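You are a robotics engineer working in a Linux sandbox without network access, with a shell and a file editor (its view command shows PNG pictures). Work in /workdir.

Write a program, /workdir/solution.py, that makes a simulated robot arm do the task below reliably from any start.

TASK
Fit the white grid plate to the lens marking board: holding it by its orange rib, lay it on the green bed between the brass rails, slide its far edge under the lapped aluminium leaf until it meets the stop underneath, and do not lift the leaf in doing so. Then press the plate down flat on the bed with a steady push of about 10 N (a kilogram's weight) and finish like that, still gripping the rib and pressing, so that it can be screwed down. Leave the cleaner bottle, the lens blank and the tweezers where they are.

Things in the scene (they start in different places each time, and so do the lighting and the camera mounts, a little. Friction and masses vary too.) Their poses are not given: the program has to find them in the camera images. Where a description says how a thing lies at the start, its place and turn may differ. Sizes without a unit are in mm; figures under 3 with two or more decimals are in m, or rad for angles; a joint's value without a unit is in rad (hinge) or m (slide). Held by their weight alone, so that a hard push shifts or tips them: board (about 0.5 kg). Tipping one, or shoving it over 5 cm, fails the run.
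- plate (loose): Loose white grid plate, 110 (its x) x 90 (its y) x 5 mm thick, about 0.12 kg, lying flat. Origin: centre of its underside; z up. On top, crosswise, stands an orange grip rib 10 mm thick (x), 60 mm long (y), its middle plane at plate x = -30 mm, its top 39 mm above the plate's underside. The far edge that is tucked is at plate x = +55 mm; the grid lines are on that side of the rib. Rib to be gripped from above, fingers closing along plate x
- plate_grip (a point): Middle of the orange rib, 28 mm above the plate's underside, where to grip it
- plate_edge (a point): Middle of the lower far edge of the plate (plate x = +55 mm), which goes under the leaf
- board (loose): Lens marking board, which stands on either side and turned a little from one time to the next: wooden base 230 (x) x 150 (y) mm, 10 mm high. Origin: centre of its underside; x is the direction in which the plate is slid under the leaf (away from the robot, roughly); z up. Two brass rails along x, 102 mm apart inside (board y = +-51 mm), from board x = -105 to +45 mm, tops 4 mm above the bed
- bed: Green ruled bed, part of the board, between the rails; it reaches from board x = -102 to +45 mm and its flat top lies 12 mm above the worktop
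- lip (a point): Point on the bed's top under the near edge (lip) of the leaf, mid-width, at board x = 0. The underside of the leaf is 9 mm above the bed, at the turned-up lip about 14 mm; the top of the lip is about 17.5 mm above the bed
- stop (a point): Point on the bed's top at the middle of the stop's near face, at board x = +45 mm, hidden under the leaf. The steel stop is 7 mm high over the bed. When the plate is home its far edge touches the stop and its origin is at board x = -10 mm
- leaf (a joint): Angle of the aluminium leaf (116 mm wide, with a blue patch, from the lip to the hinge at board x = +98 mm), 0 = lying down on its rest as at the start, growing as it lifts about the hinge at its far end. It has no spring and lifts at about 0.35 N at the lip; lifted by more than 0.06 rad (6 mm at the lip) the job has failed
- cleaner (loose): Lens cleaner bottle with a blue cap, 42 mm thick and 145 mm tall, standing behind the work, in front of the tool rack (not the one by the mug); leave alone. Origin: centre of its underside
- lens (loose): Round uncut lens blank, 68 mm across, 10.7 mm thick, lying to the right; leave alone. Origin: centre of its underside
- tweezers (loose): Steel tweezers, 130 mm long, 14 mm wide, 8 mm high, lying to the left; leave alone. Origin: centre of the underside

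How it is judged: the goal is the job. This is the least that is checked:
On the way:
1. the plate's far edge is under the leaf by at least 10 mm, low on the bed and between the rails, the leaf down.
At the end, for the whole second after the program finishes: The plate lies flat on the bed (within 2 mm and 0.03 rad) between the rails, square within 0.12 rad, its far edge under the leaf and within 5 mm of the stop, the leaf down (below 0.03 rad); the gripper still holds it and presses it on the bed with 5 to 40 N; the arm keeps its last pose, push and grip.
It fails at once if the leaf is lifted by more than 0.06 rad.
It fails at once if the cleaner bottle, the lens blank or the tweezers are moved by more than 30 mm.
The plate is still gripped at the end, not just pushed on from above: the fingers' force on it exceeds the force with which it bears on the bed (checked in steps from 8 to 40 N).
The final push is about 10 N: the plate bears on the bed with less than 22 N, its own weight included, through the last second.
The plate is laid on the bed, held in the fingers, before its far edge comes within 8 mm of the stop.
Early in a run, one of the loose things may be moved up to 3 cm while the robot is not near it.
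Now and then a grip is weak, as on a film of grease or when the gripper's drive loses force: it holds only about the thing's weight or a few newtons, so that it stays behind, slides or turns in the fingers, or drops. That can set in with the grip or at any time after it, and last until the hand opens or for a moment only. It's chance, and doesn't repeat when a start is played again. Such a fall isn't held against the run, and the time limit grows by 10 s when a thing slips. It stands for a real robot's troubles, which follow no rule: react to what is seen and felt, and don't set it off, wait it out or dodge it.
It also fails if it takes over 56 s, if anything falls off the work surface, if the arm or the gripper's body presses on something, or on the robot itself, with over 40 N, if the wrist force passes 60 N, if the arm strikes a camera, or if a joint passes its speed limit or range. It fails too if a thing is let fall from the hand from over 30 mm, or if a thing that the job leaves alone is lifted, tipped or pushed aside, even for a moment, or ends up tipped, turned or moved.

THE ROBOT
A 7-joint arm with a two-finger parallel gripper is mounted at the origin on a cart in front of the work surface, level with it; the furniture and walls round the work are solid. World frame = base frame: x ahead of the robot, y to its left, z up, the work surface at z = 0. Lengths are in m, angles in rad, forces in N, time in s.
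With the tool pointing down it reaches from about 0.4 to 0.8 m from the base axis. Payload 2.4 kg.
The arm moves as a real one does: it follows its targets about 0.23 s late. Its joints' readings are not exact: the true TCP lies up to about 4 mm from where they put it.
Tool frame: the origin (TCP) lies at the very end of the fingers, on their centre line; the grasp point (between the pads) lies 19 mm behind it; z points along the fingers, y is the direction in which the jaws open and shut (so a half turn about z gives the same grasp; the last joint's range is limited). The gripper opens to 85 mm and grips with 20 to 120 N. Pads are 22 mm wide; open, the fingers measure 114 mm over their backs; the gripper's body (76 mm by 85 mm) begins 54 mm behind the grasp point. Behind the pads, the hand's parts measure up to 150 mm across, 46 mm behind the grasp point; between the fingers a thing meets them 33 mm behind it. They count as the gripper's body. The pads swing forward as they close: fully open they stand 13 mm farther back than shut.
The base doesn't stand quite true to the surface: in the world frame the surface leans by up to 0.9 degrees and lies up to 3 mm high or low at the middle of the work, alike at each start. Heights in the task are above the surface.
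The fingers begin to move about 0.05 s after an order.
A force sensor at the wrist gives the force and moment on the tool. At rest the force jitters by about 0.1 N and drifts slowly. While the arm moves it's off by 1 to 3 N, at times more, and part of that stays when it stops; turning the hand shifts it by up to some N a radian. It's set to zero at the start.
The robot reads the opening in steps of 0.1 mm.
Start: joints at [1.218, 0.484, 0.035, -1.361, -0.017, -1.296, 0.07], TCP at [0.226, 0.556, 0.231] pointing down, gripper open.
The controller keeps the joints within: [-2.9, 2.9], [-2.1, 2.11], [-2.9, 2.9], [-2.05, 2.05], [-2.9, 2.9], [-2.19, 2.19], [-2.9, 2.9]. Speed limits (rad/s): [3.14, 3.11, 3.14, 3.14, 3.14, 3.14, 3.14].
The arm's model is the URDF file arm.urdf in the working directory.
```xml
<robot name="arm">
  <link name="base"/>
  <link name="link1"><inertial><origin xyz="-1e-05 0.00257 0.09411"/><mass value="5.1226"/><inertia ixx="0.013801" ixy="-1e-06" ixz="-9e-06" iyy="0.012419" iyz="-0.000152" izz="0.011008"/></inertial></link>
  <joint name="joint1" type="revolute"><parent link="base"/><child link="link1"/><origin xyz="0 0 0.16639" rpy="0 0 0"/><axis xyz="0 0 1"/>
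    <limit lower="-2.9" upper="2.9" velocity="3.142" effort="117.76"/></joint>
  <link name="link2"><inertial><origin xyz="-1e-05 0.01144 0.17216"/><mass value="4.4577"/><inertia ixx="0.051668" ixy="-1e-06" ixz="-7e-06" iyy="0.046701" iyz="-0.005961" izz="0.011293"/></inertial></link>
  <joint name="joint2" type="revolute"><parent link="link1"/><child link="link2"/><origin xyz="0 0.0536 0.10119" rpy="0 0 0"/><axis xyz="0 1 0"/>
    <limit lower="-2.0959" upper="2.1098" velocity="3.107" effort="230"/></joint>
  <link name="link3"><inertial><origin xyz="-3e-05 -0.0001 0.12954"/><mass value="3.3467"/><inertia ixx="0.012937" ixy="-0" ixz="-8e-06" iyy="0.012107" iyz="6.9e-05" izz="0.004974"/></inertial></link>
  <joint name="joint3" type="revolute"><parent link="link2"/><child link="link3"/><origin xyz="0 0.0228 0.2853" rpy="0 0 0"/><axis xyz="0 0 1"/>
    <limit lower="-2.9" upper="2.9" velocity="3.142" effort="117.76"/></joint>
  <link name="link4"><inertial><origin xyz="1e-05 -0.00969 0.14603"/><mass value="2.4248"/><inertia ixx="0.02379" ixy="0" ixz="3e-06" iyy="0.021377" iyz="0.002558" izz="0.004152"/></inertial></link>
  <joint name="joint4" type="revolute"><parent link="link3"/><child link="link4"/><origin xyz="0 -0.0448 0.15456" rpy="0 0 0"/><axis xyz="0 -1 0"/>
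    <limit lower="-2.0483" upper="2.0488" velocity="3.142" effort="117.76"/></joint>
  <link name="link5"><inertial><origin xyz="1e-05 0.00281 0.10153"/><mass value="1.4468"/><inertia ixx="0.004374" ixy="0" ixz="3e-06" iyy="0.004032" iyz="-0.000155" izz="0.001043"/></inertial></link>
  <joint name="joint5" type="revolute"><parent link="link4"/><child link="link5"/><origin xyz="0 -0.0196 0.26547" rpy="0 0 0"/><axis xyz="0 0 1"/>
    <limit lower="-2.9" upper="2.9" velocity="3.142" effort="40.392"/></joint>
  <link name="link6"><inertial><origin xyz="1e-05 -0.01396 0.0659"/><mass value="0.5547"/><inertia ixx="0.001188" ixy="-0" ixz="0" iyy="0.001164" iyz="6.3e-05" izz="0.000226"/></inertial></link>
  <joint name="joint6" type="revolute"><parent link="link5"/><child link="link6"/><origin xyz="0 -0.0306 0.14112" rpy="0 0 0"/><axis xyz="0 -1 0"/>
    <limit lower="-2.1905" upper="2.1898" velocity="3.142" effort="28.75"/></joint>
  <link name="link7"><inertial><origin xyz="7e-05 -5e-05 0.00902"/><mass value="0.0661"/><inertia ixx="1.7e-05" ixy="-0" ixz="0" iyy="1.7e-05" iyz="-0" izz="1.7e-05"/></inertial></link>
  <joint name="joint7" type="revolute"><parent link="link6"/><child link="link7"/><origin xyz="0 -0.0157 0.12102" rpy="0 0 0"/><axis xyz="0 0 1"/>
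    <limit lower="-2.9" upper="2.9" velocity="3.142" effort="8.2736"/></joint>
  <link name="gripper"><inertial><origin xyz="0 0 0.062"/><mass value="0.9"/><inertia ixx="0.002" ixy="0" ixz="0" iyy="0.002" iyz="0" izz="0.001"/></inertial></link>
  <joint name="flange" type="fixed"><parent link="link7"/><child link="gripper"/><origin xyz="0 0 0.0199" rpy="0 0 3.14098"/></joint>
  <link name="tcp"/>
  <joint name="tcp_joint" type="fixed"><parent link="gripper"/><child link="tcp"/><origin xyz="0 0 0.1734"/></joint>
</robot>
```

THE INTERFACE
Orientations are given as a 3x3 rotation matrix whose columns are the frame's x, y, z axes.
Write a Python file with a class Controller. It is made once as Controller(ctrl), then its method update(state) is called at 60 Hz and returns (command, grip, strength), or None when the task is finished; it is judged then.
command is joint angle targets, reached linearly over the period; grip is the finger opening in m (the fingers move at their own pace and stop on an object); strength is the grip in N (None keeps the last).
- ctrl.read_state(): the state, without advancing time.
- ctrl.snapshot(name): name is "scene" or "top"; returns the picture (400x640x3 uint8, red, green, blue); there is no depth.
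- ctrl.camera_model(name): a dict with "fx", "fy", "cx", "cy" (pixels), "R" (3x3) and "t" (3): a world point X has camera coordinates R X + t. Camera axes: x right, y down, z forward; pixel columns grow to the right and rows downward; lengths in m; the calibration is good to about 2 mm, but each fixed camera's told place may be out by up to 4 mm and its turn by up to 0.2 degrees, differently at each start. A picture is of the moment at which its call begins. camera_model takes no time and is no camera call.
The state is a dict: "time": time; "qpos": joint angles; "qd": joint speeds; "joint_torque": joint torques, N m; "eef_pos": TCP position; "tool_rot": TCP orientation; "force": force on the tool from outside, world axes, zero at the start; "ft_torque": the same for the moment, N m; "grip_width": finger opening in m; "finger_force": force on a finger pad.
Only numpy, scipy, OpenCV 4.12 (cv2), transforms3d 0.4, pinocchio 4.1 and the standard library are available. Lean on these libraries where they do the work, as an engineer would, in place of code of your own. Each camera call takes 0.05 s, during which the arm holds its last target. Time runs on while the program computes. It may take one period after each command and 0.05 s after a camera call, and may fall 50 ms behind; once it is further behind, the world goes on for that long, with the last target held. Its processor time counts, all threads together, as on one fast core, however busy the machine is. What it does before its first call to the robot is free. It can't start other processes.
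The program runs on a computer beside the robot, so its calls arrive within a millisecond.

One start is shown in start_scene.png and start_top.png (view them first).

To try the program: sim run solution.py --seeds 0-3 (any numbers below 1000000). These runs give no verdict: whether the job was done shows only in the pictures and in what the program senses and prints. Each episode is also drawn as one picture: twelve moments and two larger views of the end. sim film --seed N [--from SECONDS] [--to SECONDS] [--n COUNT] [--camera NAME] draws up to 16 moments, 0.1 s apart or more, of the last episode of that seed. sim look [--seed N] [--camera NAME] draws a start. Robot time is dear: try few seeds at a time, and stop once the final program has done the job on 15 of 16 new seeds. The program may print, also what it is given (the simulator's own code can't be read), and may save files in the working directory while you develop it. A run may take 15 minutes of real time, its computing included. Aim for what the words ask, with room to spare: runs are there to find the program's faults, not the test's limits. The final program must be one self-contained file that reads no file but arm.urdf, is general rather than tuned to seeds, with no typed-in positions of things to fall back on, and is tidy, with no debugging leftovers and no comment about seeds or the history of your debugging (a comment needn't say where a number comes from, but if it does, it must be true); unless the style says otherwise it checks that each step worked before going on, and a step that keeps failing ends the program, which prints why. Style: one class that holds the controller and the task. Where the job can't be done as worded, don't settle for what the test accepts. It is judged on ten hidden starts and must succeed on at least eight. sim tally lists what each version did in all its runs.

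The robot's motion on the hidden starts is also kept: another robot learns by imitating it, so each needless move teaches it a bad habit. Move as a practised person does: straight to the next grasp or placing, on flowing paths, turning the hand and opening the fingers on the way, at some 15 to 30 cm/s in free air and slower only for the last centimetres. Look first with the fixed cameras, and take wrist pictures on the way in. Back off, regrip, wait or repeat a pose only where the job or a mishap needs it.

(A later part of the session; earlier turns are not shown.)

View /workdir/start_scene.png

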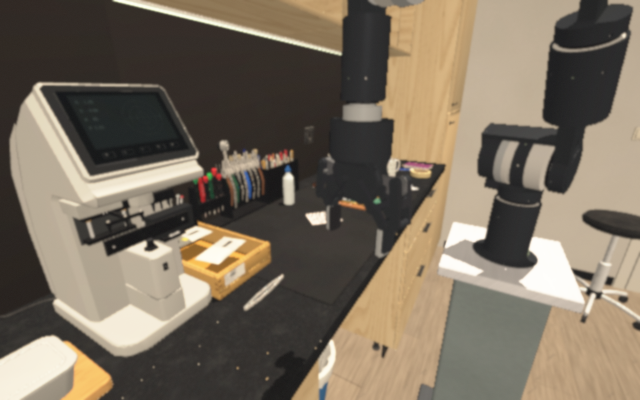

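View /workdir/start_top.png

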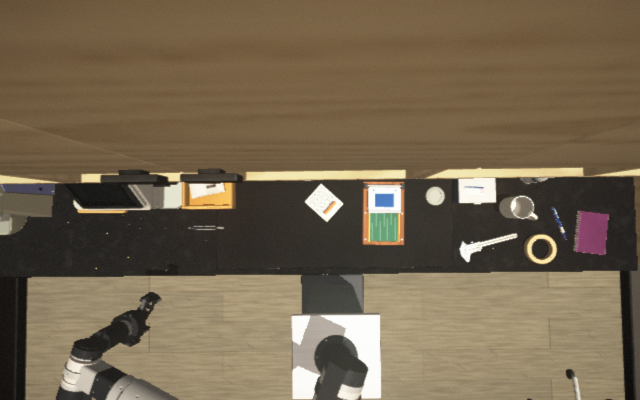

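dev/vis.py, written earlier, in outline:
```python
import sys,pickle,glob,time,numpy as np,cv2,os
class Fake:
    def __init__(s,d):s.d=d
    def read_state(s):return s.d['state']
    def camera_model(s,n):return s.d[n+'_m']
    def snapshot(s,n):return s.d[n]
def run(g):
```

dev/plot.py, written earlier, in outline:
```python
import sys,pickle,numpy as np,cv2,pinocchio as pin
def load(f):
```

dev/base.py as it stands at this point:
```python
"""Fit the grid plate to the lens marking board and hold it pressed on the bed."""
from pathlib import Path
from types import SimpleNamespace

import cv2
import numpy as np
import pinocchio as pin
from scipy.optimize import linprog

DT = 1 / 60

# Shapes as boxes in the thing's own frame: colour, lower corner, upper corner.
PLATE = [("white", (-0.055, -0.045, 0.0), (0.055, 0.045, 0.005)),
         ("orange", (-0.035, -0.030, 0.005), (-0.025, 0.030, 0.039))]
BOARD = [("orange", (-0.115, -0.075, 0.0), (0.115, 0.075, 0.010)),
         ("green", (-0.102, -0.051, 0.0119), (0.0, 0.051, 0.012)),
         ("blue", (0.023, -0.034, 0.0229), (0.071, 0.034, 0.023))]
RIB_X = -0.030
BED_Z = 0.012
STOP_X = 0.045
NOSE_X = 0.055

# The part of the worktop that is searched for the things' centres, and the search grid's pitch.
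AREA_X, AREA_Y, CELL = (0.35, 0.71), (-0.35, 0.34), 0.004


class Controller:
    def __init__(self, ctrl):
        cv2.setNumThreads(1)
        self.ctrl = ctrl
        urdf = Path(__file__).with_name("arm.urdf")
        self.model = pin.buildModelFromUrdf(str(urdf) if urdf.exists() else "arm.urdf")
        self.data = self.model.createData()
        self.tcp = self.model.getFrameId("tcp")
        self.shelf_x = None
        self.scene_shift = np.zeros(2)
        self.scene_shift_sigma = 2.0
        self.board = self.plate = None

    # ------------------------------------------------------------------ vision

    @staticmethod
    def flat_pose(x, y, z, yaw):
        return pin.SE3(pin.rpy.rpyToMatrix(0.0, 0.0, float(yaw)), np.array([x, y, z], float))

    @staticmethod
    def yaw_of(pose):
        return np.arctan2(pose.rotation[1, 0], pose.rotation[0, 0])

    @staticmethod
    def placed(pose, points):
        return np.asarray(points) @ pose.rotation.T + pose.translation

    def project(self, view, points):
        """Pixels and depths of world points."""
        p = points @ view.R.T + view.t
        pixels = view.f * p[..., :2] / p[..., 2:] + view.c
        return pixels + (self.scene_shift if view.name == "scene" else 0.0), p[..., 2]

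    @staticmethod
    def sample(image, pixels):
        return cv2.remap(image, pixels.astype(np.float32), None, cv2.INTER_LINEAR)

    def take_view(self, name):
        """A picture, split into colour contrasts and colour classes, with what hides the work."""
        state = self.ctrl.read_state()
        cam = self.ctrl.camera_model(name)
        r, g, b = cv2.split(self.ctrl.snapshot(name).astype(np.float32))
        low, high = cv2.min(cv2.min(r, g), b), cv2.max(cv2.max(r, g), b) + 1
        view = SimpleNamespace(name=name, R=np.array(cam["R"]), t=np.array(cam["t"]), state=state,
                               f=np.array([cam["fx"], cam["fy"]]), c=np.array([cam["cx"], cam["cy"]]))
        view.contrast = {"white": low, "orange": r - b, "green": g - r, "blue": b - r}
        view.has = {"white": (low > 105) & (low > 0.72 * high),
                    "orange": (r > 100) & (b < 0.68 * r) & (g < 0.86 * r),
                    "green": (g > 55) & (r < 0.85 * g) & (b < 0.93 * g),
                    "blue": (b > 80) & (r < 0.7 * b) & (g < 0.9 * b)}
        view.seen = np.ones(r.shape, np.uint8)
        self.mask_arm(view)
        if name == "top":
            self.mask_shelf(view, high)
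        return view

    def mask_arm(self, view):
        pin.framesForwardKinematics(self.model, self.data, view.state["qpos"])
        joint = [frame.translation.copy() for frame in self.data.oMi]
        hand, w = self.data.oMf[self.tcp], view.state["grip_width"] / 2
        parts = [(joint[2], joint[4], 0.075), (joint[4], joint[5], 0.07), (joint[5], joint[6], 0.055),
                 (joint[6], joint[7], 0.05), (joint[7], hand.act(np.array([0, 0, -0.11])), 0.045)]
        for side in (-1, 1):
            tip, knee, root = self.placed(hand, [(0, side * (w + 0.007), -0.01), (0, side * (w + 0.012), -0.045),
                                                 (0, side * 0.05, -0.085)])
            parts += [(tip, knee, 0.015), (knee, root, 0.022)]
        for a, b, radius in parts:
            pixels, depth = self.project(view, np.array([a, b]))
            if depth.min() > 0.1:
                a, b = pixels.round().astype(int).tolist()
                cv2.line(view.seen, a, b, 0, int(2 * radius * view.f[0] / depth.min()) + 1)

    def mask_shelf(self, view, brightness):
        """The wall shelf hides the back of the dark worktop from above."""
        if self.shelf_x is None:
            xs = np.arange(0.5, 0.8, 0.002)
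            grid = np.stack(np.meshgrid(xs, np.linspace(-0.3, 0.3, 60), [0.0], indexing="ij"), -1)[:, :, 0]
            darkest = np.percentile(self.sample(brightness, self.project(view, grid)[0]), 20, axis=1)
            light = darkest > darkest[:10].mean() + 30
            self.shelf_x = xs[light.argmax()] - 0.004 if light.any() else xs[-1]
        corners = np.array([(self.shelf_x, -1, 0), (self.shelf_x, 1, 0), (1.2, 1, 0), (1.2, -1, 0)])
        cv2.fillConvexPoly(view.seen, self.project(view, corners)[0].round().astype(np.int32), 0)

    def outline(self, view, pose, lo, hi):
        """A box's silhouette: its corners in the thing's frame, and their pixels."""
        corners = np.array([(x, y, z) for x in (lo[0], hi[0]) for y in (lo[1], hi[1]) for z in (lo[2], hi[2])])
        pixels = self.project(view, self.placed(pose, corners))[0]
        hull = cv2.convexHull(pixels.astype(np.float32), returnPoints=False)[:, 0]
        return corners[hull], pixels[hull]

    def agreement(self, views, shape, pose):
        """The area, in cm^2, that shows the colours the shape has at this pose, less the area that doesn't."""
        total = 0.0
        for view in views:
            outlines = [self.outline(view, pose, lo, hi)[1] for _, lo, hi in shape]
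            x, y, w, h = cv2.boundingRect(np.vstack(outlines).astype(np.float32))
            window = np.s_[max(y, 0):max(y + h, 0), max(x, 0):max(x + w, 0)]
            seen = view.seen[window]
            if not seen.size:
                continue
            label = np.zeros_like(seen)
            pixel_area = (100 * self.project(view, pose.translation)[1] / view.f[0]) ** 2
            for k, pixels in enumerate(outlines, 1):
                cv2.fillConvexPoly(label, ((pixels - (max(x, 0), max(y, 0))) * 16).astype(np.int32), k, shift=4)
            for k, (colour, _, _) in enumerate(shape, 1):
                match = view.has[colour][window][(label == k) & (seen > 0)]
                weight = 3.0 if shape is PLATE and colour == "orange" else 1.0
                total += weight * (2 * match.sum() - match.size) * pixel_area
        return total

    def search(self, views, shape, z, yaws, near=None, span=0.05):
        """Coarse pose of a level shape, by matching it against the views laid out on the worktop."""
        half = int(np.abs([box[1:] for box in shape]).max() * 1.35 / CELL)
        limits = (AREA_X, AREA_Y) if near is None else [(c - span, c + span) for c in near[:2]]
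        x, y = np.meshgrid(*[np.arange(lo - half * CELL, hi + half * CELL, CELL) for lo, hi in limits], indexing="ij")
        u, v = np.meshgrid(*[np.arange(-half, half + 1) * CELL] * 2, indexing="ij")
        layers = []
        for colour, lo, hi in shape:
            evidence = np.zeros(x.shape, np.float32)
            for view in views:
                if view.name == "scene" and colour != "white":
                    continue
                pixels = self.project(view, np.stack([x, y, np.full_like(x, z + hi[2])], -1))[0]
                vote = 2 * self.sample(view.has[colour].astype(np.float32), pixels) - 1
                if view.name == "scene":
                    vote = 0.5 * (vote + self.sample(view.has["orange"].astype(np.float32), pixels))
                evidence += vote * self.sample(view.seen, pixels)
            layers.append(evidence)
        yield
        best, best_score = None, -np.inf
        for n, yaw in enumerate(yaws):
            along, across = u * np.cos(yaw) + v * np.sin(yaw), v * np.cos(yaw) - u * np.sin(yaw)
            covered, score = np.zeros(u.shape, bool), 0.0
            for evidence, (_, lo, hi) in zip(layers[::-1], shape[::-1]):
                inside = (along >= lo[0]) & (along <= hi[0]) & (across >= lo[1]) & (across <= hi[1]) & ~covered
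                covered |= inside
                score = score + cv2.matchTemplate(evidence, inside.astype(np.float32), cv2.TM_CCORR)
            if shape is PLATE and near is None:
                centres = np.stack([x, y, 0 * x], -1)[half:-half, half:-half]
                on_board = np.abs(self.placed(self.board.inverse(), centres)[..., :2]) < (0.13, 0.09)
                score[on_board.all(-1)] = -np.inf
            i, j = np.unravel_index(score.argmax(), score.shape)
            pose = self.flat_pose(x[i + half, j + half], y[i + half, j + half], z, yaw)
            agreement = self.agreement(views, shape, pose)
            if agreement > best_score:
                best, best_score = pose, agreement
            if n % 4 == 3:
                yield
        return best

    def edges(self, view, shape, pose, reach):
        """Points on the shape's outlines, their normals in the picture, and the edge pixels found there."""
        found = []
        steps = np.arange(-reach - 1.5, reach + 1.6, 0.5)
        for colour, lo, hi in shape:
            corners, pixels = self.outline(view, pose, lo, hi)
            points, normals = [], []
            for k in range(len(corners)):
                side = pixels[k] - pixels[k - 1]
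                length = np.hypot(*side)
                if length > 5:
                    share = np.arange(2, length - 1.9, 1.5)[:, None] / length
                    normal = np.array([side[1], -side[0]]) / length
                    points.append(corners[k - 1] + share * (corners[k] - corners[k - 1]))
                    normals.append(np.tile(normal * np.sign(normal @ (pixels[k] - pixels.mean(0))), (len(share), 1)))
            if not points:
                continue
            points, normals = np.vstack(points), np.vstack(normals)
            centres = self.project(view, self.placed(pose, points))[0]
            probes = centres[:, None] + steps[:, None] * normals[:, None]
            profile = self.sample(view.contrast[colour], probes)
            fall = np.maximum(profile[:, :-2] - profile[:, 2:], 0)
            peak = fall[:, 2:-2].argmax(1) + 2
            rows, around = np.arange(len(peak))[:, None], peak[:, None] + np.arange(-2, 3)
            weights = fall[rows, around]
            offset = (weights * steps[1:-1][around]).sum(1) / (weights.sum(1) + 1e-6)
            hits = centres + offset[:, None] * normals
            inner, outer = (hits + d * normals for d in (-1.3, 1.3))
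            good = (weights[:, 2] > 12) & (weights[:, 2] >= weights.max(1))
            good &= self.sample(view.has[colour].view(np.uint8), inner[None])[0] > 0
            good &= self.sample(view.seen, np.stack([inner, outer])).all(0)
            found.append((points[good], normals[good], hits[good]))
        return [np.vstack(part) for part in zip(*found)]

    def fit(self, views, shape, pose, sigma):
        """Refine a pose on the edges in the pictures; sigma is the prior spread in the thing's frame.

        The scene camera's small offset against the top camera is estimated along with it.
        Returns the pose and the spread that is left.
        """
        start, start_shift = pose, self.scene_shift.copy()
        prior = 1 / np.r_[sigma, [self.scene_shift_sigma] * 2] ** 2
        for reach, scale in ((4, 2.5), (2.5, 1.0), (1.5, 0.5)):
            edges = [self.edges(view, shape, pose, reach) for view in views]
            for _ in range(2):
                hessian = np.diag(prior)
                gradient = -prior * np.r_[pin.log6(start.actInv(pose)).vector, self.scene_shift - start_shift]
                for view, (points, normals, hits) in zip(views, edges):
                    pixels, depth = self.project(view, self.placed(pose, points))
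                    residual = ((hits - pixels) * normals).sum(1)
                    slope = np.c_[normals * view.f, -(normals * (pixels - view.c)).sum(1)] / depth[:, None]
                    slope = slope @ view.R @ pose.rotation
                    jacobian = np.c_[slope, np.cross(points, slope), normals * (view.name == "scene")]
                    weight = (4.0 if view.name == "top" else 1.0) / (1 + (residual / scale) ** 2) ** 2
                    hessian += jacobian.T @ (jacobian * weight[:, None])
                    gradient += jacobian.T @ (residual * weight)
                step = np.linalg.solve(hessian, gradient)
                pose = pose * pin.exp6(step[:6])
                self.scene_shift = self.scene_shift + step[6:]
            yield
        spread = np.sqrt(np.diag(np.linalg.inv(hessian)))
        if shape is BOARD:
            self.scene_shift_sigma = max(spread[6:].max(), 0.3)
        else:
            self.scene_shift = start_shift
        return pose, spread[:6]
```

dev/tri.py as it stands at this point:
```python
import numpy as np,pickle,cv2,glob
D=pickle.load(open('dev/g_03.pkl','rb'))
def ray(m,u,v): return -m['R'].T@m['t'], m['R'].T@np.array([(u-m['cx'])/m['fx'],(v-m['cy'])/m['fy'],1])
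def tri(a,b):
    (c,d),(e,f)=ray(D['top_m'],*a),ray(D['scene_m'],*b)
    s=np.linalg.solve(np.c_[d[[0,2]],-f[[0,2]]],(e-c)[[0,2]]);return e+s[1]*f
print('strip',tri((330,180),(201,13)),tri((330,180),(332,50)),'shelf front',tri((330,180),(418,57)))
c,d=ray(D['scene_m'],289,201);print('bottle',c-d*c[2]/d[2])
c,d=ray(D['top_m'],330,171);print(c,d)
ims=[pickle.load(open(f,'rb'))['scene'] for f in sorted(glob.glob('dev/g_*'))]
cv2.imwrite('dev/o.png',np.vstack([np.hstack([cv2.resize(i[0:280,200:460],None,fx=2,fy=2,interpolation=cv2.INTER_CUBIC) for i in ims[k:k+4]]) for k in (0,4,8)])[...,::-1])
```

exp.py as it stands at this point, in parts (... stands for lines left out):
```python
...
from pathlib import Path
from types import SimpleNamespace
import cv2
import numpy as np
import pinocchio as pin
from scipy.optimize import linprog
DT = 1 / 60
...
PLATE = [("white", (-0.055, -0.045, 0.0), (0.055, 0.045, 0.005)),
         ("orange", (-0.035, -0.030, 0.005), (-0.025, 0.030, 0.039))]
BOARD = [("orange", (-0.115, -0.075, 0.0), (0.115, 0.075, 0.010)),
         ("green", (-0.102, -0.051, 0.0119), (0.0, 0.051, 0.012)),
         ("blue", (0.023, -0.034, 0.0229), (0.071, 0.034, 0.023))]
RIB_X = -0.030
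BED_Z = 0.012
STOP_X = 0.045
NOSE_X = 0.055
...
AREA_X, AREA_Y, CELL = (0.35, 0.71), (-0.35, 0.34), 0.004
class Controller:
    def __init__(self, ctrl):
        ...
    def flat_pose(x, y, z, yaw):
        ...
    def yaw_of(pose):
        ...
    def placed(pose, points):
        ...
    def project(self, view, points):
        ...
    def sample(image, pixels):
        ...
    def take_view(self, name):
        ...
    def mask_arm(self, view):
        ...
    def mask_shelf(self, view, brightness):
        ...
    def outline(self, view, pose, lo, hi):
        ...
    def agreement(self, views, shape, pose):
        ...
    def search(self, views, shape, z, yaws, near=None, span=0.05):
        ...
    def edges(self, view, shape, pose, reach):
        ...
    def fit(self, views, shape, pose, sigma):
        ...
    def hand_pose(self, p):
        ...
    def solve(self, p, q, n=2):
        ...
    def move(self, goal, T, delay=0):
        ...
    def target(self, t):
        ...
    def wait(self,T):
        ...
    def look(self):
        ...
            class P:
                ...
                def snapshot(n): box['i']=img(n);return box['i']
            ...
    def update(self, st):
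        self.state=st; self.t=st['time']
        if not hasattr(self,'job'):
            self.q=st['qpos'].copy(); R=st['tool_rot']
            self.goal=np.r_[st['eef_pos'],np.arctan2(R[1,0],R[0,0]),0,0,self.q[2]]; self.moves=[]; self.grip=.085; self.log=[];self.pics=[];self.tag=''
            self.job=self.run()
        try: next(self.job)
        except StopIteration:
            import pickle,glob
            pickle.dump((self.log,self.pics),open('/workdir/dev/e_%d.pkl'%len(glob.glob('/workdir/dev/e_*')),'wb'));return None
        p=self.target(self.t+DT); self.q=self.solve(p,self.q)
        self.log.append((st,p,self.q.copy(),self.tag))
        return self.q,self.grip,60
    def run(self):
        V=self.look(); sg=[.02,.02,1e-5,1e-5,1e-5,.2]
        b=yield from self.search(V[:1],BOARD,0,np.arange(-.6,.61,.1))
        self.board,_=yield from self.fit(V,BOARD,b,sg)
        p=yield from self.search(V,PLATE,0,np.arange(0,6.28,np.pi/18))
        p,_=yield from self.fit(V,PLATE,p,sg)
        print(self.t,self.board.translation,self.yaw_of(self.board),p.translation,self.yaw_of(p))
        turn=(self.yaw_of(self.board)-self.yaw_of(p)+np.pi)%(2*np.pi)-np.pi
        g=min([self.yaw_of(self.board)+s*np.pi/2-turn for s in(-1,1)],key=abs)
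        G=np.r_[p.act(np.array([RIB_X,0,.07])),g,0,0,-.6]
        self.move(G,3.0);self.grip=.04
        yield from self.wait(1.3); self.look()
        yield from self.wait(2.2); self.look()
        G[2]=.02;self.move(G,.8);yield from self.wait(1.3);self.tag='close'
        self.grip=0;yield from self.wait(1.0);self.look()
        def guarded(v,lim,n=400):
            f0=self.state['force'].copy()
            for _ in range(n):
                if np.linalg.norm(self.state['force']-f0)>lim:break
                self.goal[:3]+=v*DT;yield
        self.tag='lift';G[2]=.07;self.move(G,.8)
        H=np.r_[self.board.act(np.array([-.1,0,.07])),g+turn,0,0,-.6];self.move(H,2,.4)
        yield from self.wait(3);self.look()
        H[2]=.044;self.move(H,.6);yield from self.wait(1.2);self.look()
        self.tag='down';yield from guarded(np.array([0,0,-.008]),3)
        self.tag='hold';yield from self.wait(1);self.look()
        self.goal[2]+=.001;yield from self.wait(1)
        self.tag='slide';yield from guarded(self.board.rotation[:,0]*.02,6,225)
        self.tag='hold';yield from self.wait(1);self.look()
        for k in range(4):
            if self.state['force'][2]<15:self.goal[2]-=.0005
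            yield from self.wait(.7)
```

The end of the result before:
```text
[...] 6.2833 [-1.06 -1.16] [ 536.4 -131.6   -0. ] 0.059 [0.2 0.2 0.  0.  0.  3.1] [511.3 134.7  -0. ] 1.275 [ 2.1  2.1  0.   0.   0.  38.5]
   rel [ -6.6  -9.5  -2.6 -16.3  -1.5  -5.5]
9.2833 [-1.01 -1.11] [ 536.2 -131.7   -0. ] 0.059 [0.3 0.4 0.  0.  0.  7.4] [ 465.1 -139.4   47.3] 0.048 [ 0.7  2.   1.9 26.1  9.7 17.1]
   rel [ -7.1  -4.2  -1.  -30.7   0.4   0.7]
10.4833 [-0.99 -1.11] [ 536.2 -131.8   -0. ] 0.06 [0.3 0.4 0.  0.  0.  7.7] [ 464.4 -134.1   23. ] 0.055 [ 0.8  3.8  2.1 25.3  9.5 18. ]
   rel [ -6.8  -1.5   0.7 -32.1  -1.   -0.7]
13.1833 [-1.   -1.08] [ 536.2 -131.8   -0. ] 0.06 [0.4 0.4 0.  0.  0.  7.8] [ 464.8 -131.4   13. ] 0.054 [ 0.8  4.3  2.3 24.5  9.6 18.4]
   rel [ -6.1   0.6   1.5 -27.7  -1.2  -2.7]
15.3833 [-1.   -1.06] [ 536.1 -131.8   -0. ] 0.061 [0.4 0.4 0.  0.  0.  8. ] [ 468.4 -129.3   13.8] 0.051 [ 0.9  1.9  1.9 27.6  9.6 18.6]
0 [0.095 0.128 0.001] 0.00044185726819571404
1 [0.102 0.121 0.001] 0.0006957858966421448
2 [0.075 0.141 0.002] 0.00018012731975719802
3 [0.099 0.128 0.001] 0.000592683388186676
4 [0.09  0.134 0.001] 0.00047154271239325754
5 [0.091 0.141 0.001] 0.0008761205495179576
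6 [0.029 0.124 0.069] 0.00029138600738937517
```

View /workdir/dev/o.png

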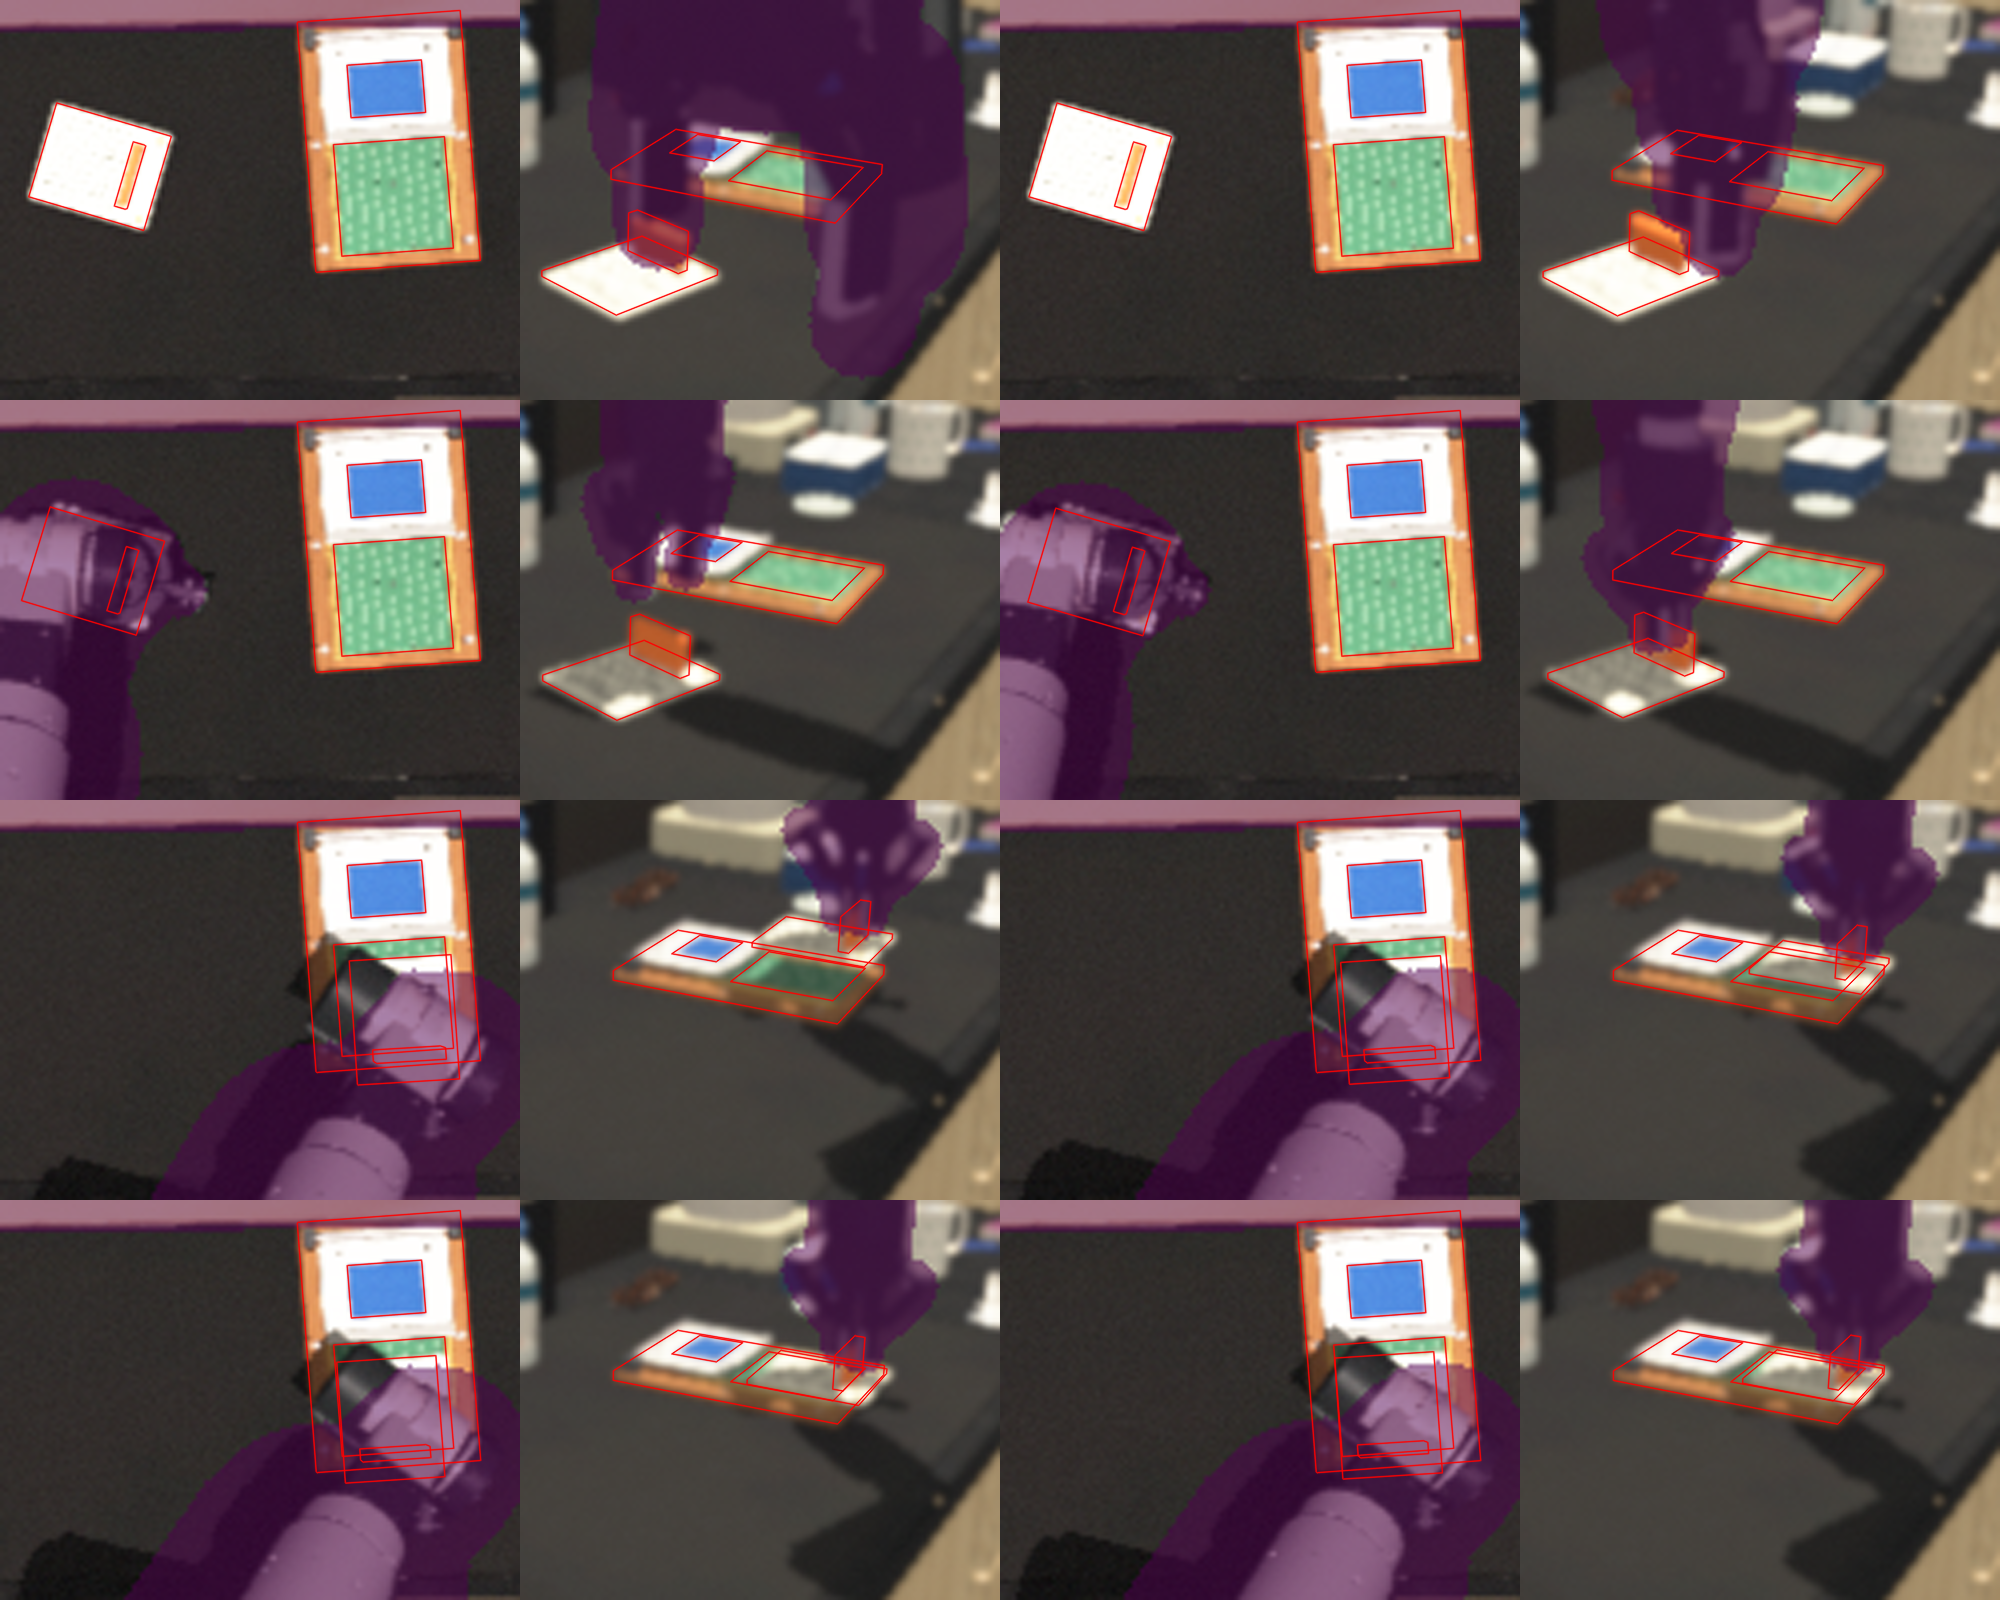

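```bash
cd /workdir; python - <<'E'
s=open('dev/base.py').read()
a=s.index("    def mask_arm");b=s.index("    def mask_shelf")
s=s[:a]+'''    def mask_arm(self, view):
        """Mark the arm's silhouette as unseen."""
        pin.framesForwardKinematics(self.model, self.data, view.state["qpos"])
        hand, w = self.data.oMf[self.tcp], view.state["grip_width"] / 2
        parts = [(self.data.oMi[joint], a, b, radius) for joint, a, b, radius in ARM]
        for side in (-1, 1):
            knee = (0, side * (w + 0.010), -0.05)
            parts += [(hand, (0, side * (w + 0.004), 0.0), knee, 0.013), (hand, knee, (0, side * 0.045, -0.10), 0.022)]
        for frame, a, b, radius in parts:
            rim = pin.Quaternion.FromTwoVectors(np.array([0.0, 0, 1]), np.subtract(b, a, dtype=float)).matrix() @ CIRCLE
            pixels, depth = self.project(view, self.placed(frame, np.vstack([a + radius * rim.T, b + radius * rim.T])))
            if depth.min() > 0.05:
                cv2.fillConvexPoly(view.seen, cv2.convexHull(pixels.round().astype(np.int32)), 0)

'''+s[b:]
s=s.replace("RIB_X =",'''# The arm as cylinders: joint whose frame is used, the two ends, radius.
ARM = [(2, (0, 0.02, 0), (0, 0.02, 0.44), 0.07), (4, (0, -0.15, 0), (0, 0.08, 0), 0.075),
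       (4, (0, -0.02, 0), (0, -0.02, 0.33), 0.052), (5, (0, 0.02, 0.05), (0, 0.02, 0.141), 0.04),
       (6, (0, -0.055, 0), (0, 0.08, 0), 0.042), (6, (0, -0.016, 0), (0, -0.016, 0.13), 0.04),
       (7, (0, 0, 0), (0, 0, 0.10), 0.046)]
CIRCLE = np.array([(np.cos(a), np.sin(a), 0) for a in np.arange(12) * np.pi / 6]).T
RIB_X =''',1)
open('dev/base.py','w').write(s)
E
cat > dev/sil.py <<'E'
import sys;sys.path.insert(0,'dev')
from vis import *;from plot import load
D,pics=load(sys.argv[1]);c=Controller(None);T=[]
for k in (4,8,14,3,9,1):
    n,st,m,im=pics[k];c.ctrl=Fake({'state':st,n:im,n+'_m':m});v=c.take_view(n)
    x0,y0=(240,170) if n=='top' else (270,90)
    a=cv2.resize((255*(im/255.)**.55).astype('u1')[y0:y0+170,x0:x0+170],None,fx=4,fy=4,interpolation=cv2.INTER_CUBIC)
    s=cv2.resize(v.seen[y0:y0+170,x0:x0+170],None,fx=4,fy=4,interpolation=0)
    cv2.drawContours(a,cv2.findContours(1-s,1,1)[0],-1,(255,0,0),1);T.append(a)
cv2.imwrite('dev/o.png',np.vstack([np.hstack(T[:3]),np.hstack(T[3:])])[...,::-1])
E
python dev/sil.py dev/e_0.pkl
```

View /workdir/dev/o.png

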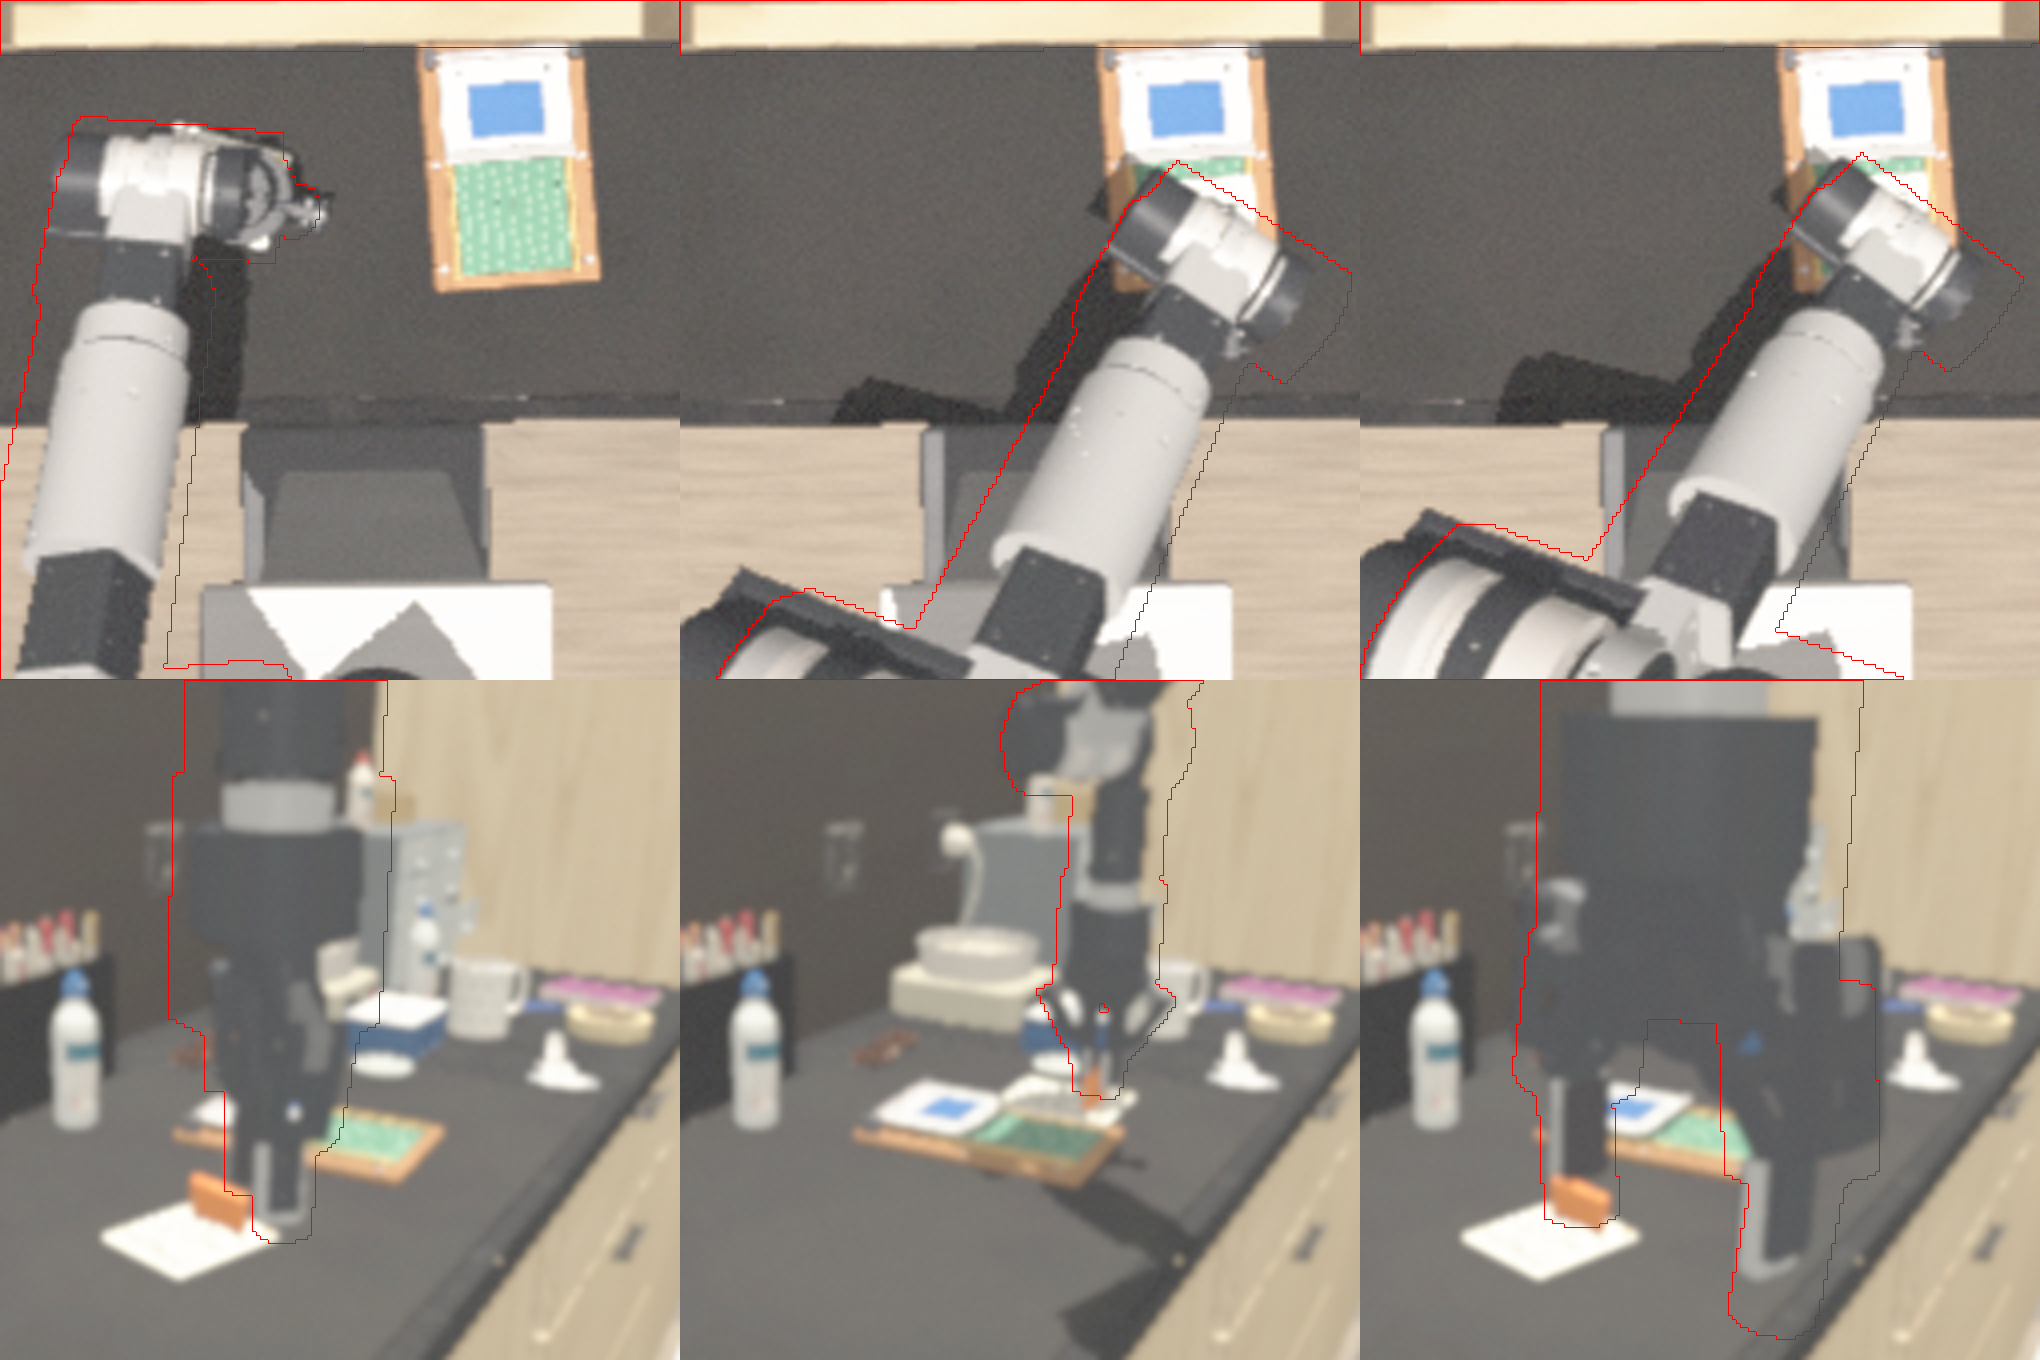

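```bash
cd /workdir; python - <<'E'
s=open('dev/base.py').read()
a=s.index("ARM = ");b=s.index("CIRCLE =")
s=s[:a]+'''ARM = [(2, (0, 0.02, 0), (0, 0.02, 0.44), 0.07), (4, (0, -0.02, 0), (0, 0.16, 0), 0.08),
       (4, (0, -0.02, 0), (0, -0.02, 0.33), 0.042), (5, (0, 0.025, 0.085), (0, 0.025, 0.141), 0.03),
       (6, (0, -0.025, 0), (0, 0.08, 0), 0.033), (6, (0, -0.016, 0), (0, -0.016, 0.13), 0.028),
       (7, (0, 0, 0.02), (0, 0, 0.11), 0.042)]
'''+s[b:]
s=s.replace("(0, side * 0.045, -0.10), 0.022","(0, side * 0.05, -0.09), 0.018")
open('dev/base.py','w').write(s)
E
cat dev/base.py dev/exp_tail.py > exp.py
cat > dev/vi.py <<'E'
import sys;sys.path.insert(0,'dev');sys.path.insert(0,'.')
from vis import Fake;import pickle;from exp import *
d=pickle.load(open('dev/g_03.pkl','rb'));c=Controller(Fake(d))
for tilt in (0,.07):
 print('tilt',tilt)
 for bx in (.45,.48,.52,.56,.6):
  row=''
  for by in (-.25,-.12,.03,.12,.25):
   for yaw in (-.35,0,.35):
    B=c.flat_pose(bx,by,0,yaw);P=B.act(np.array([-.097,0,.05]));w=P+np.array([-np.cos(yaw),-np.sin(yaw),0])*.31*tilt
    sw=np.clip((np.hypot(np.hypot(*w[:2]),.07)-.457)/.088,-1.1,0)
    p=np.r_[P,yaw+np.pi/2,tilt*np.sin(yaw),-tilt*np.cos(yaw),sw];q=c.solve(p,np.array([by*2-sw,.5,0,-1.8,0,-.8,-1.5]),12)
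    d['state']=dict(qpos=q,grip_width=.009);v=c.take_view('top')
    n=[]
    for s in(-1,1):
      pts=c.placed(B,np.c_[np.arange(-.07,-.012,.001),np.full(58,s*.045),np.full(58,.045)]);n.append(int(c.sample(v.seen,c.project(v,pts)[0][None]).sum()))
    row+=' %2d/%2d'%tuple(n)
   row+=' (%.1f)|'%sw
  print(bx,row)
E
python dev/vi.py
```

```text
tilt 0
Traceback (most recent call last):
  File "/workdir/dev/vi.py", line 16, in <module>
    pts=c.placed(B,np.c_[np.arange(-.07,-.012,.001),np.full(58,s*.045),np.full(58,.045)]);n.append(int(c.sample(v.seen,c.project(v,pts)[0][None]).sum()))
                   ~~~~~^^^^^^^^^^^^^^^^^^^^^^^^^^^^^^^^^^^^^^^^^^^^^^^^^^^^^^^^^^^^^^^^
ValueError: all the input array dimensions except for the concatenation axis must match exactly, but along dimension 0, the array at index 0 has size 59 and the array at index 1 has size 58
```

```bash
cd /workdir; sed -i 's/np.arange(-.07,-.012,.001)/np.linspace(-.07,-.012,58)/' dev/vi.py; python dev/vi.py
```

```text
tilt 0
0.45  40/58 41/58 37/58 (0.0)| 56/19 58/34 57/40 (-0.7)| 58/58 58/43 58/ 2 (-1.0)| 58/58 58/58 58/50 (-0.9)| 58/58 58/57 58/48 (-0.4)|
0.48  38/48 48/58 34/58 (0.0)| 52/45 58/26 58/33 (-0.4)| 58/58 58/57 58/23 (-0.7)| 58/58 58/58 58/52 (-0.6)| 58/58 58/52 58/43 (-0.1)|
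0.52  32/34 38/58 24/58 (0.0)| 45/58 54/36 58/24 (0.0)| 58/58 58/58 58/39 (-0.3)| 58/58 58/58 58/50 (-0.2)| 58/57 58/48 58/39 (0.0)|
0.56  22/20 28/58 13/58 (0.0)| 41/53 48/33 53/20 (0.0)| 58/58 58/55 58/36 (0.0)| 58/55 58/51 58/39 (0.0)| 58/54 58/42 58/33 (0.0)|
0.6  12/13 18/58  3/58 (0.0)| 35/41 38/23 42/16 (0.0)| 58/50 58/42 56/22 (0.0)| 58/45 58/41 58/27 (0.0)| 58/47 58/36 58/20 (0.0)|
tilt 0.07
0.45  51/58 41/58 55/58 (-0.1)| 58/48 55/58 38/58 (-0.9)| 58/58 58/58 58/34 (-1.1)| 58/58 58/58 58/58 (-1.1)| 58/58 58/58 58/58 (-0.6)|
0.48  52/58 58/58 49/58 (0.0)| 58/50 58/53 58/58 (-0.6)| 58/58 58/58 58/22 (-0.9)| 58/58 58/58 58/58 (-0.8)| 58/58 58/58 58/57 (-0.3)|
0.52  47/56 56/58 42/58 (0.0)| 58/58 58/42 58/54 (-0.1)| 58/58 58/58 58/50 (-0.5)| 58/58 58/58 58/58 (-0.4)| 58/58 58/58 58/52 (0.0)|
0.56  41/47 52/58 29/58 (0.0)| 54/58 58/57 58/47 (0.0)| 58/58 58/58 58/58 (-0.0)| 58/58 58/58 58/58 (0.0)| 58/58 58/54 58/48 (0.0)|
0.6  38/39 41/58 20/58 (0.0)| 52/58 52/47 58/40 (0.0)| 58/58 58/58 58/48 (0.0)| 58/58 58/58 58/55 (0.0)| 58/58 58/50 58/42 (0.0)|
```

```bash
cd /workdir; python - <<'E'
s=open('exp.py').read()
s=s[:s.index("    def run(self):")]+'''    def run(self):
        self.grip=0.01
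        first=True
        for x,y,sw in PTS:
            G=np.array([x,y,.06,np.arctan2(y,x)*.5+1.2,0,0,sw]);self.move(G,2.2);yield from self.wait(2.0)
            G[2]=.012;self.move(G,.7);yield from self.wait(1.1)
            f0=self.state['force'].copy()
            while self.state['force'][2]-f0[2]<1.5 and self.goal[2]>-.015:
                self.goal[2]-=.007*DT;yield
            print((self.state['eef_pos']*1e3).round(1),self.state['grip_width'])
            G[2]=.06;self.move(G,.6);yield from self.wait(.5)
PTS=[(.42,.25,0),(.64,.25,0),(.64,0,0),(.42,.03,-.6),(.40,-.28,0)]
'''
open('exp2.py','w').write(s)
open('exp3.py','w').write(s.replace("PTS=[(.42,.25,0),(.64,.25,0),(.64,0,0),(.42,.03,-.6),(.40,-.28,0)]","PTS=[(.42,.27,0),(.64,.27,0),(.42,-.05,-.6),(.40,-.28,0),(.64,-.08,0)]"))
E
sim run exp2.py --seeds 3; sim run exp3.py --seeds 4
```

```text
seed 3: ran (28.57 s, 0.07 s of it while the program computed)
  peaks (forces smoothed over 0.04 s; joint_speed as a share of its limit): {'wrist_N': 14.82, 'joint_speed': 0.32}
  printed:
    [420.  250.   -0.7] 0.01001
    [640.  249.9   1. ] 0.01001
    [6.401e+02 2.000e-01 1.800e+00] 0.01001
    [420.   30.    0.6] 0.01001
    [ 400.  -280.     0.9] 0.01001
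seed 3 drawn, picture: /workdir/pics/film_25_3.png
1 run
seed 4: ran (28.42 s)
  peaks (forces smoothed over 0.04 s; joint_speed as a share of its limit): {'wrist_N': 15.24, 'joint_speed': 0.26}
  printed:
    [420.  270.   -0.8] 0.01001
    [640.1 269.9   0.9] 0.01001
    [420.  -50.    0.8] 0.01001
    [ 400. -280.    1.] 0.01001
    [640.  -80.    2.1] 0.01001
seed 4 drawn, picture: /workdir/pics/film_26_4.png
1 run
```

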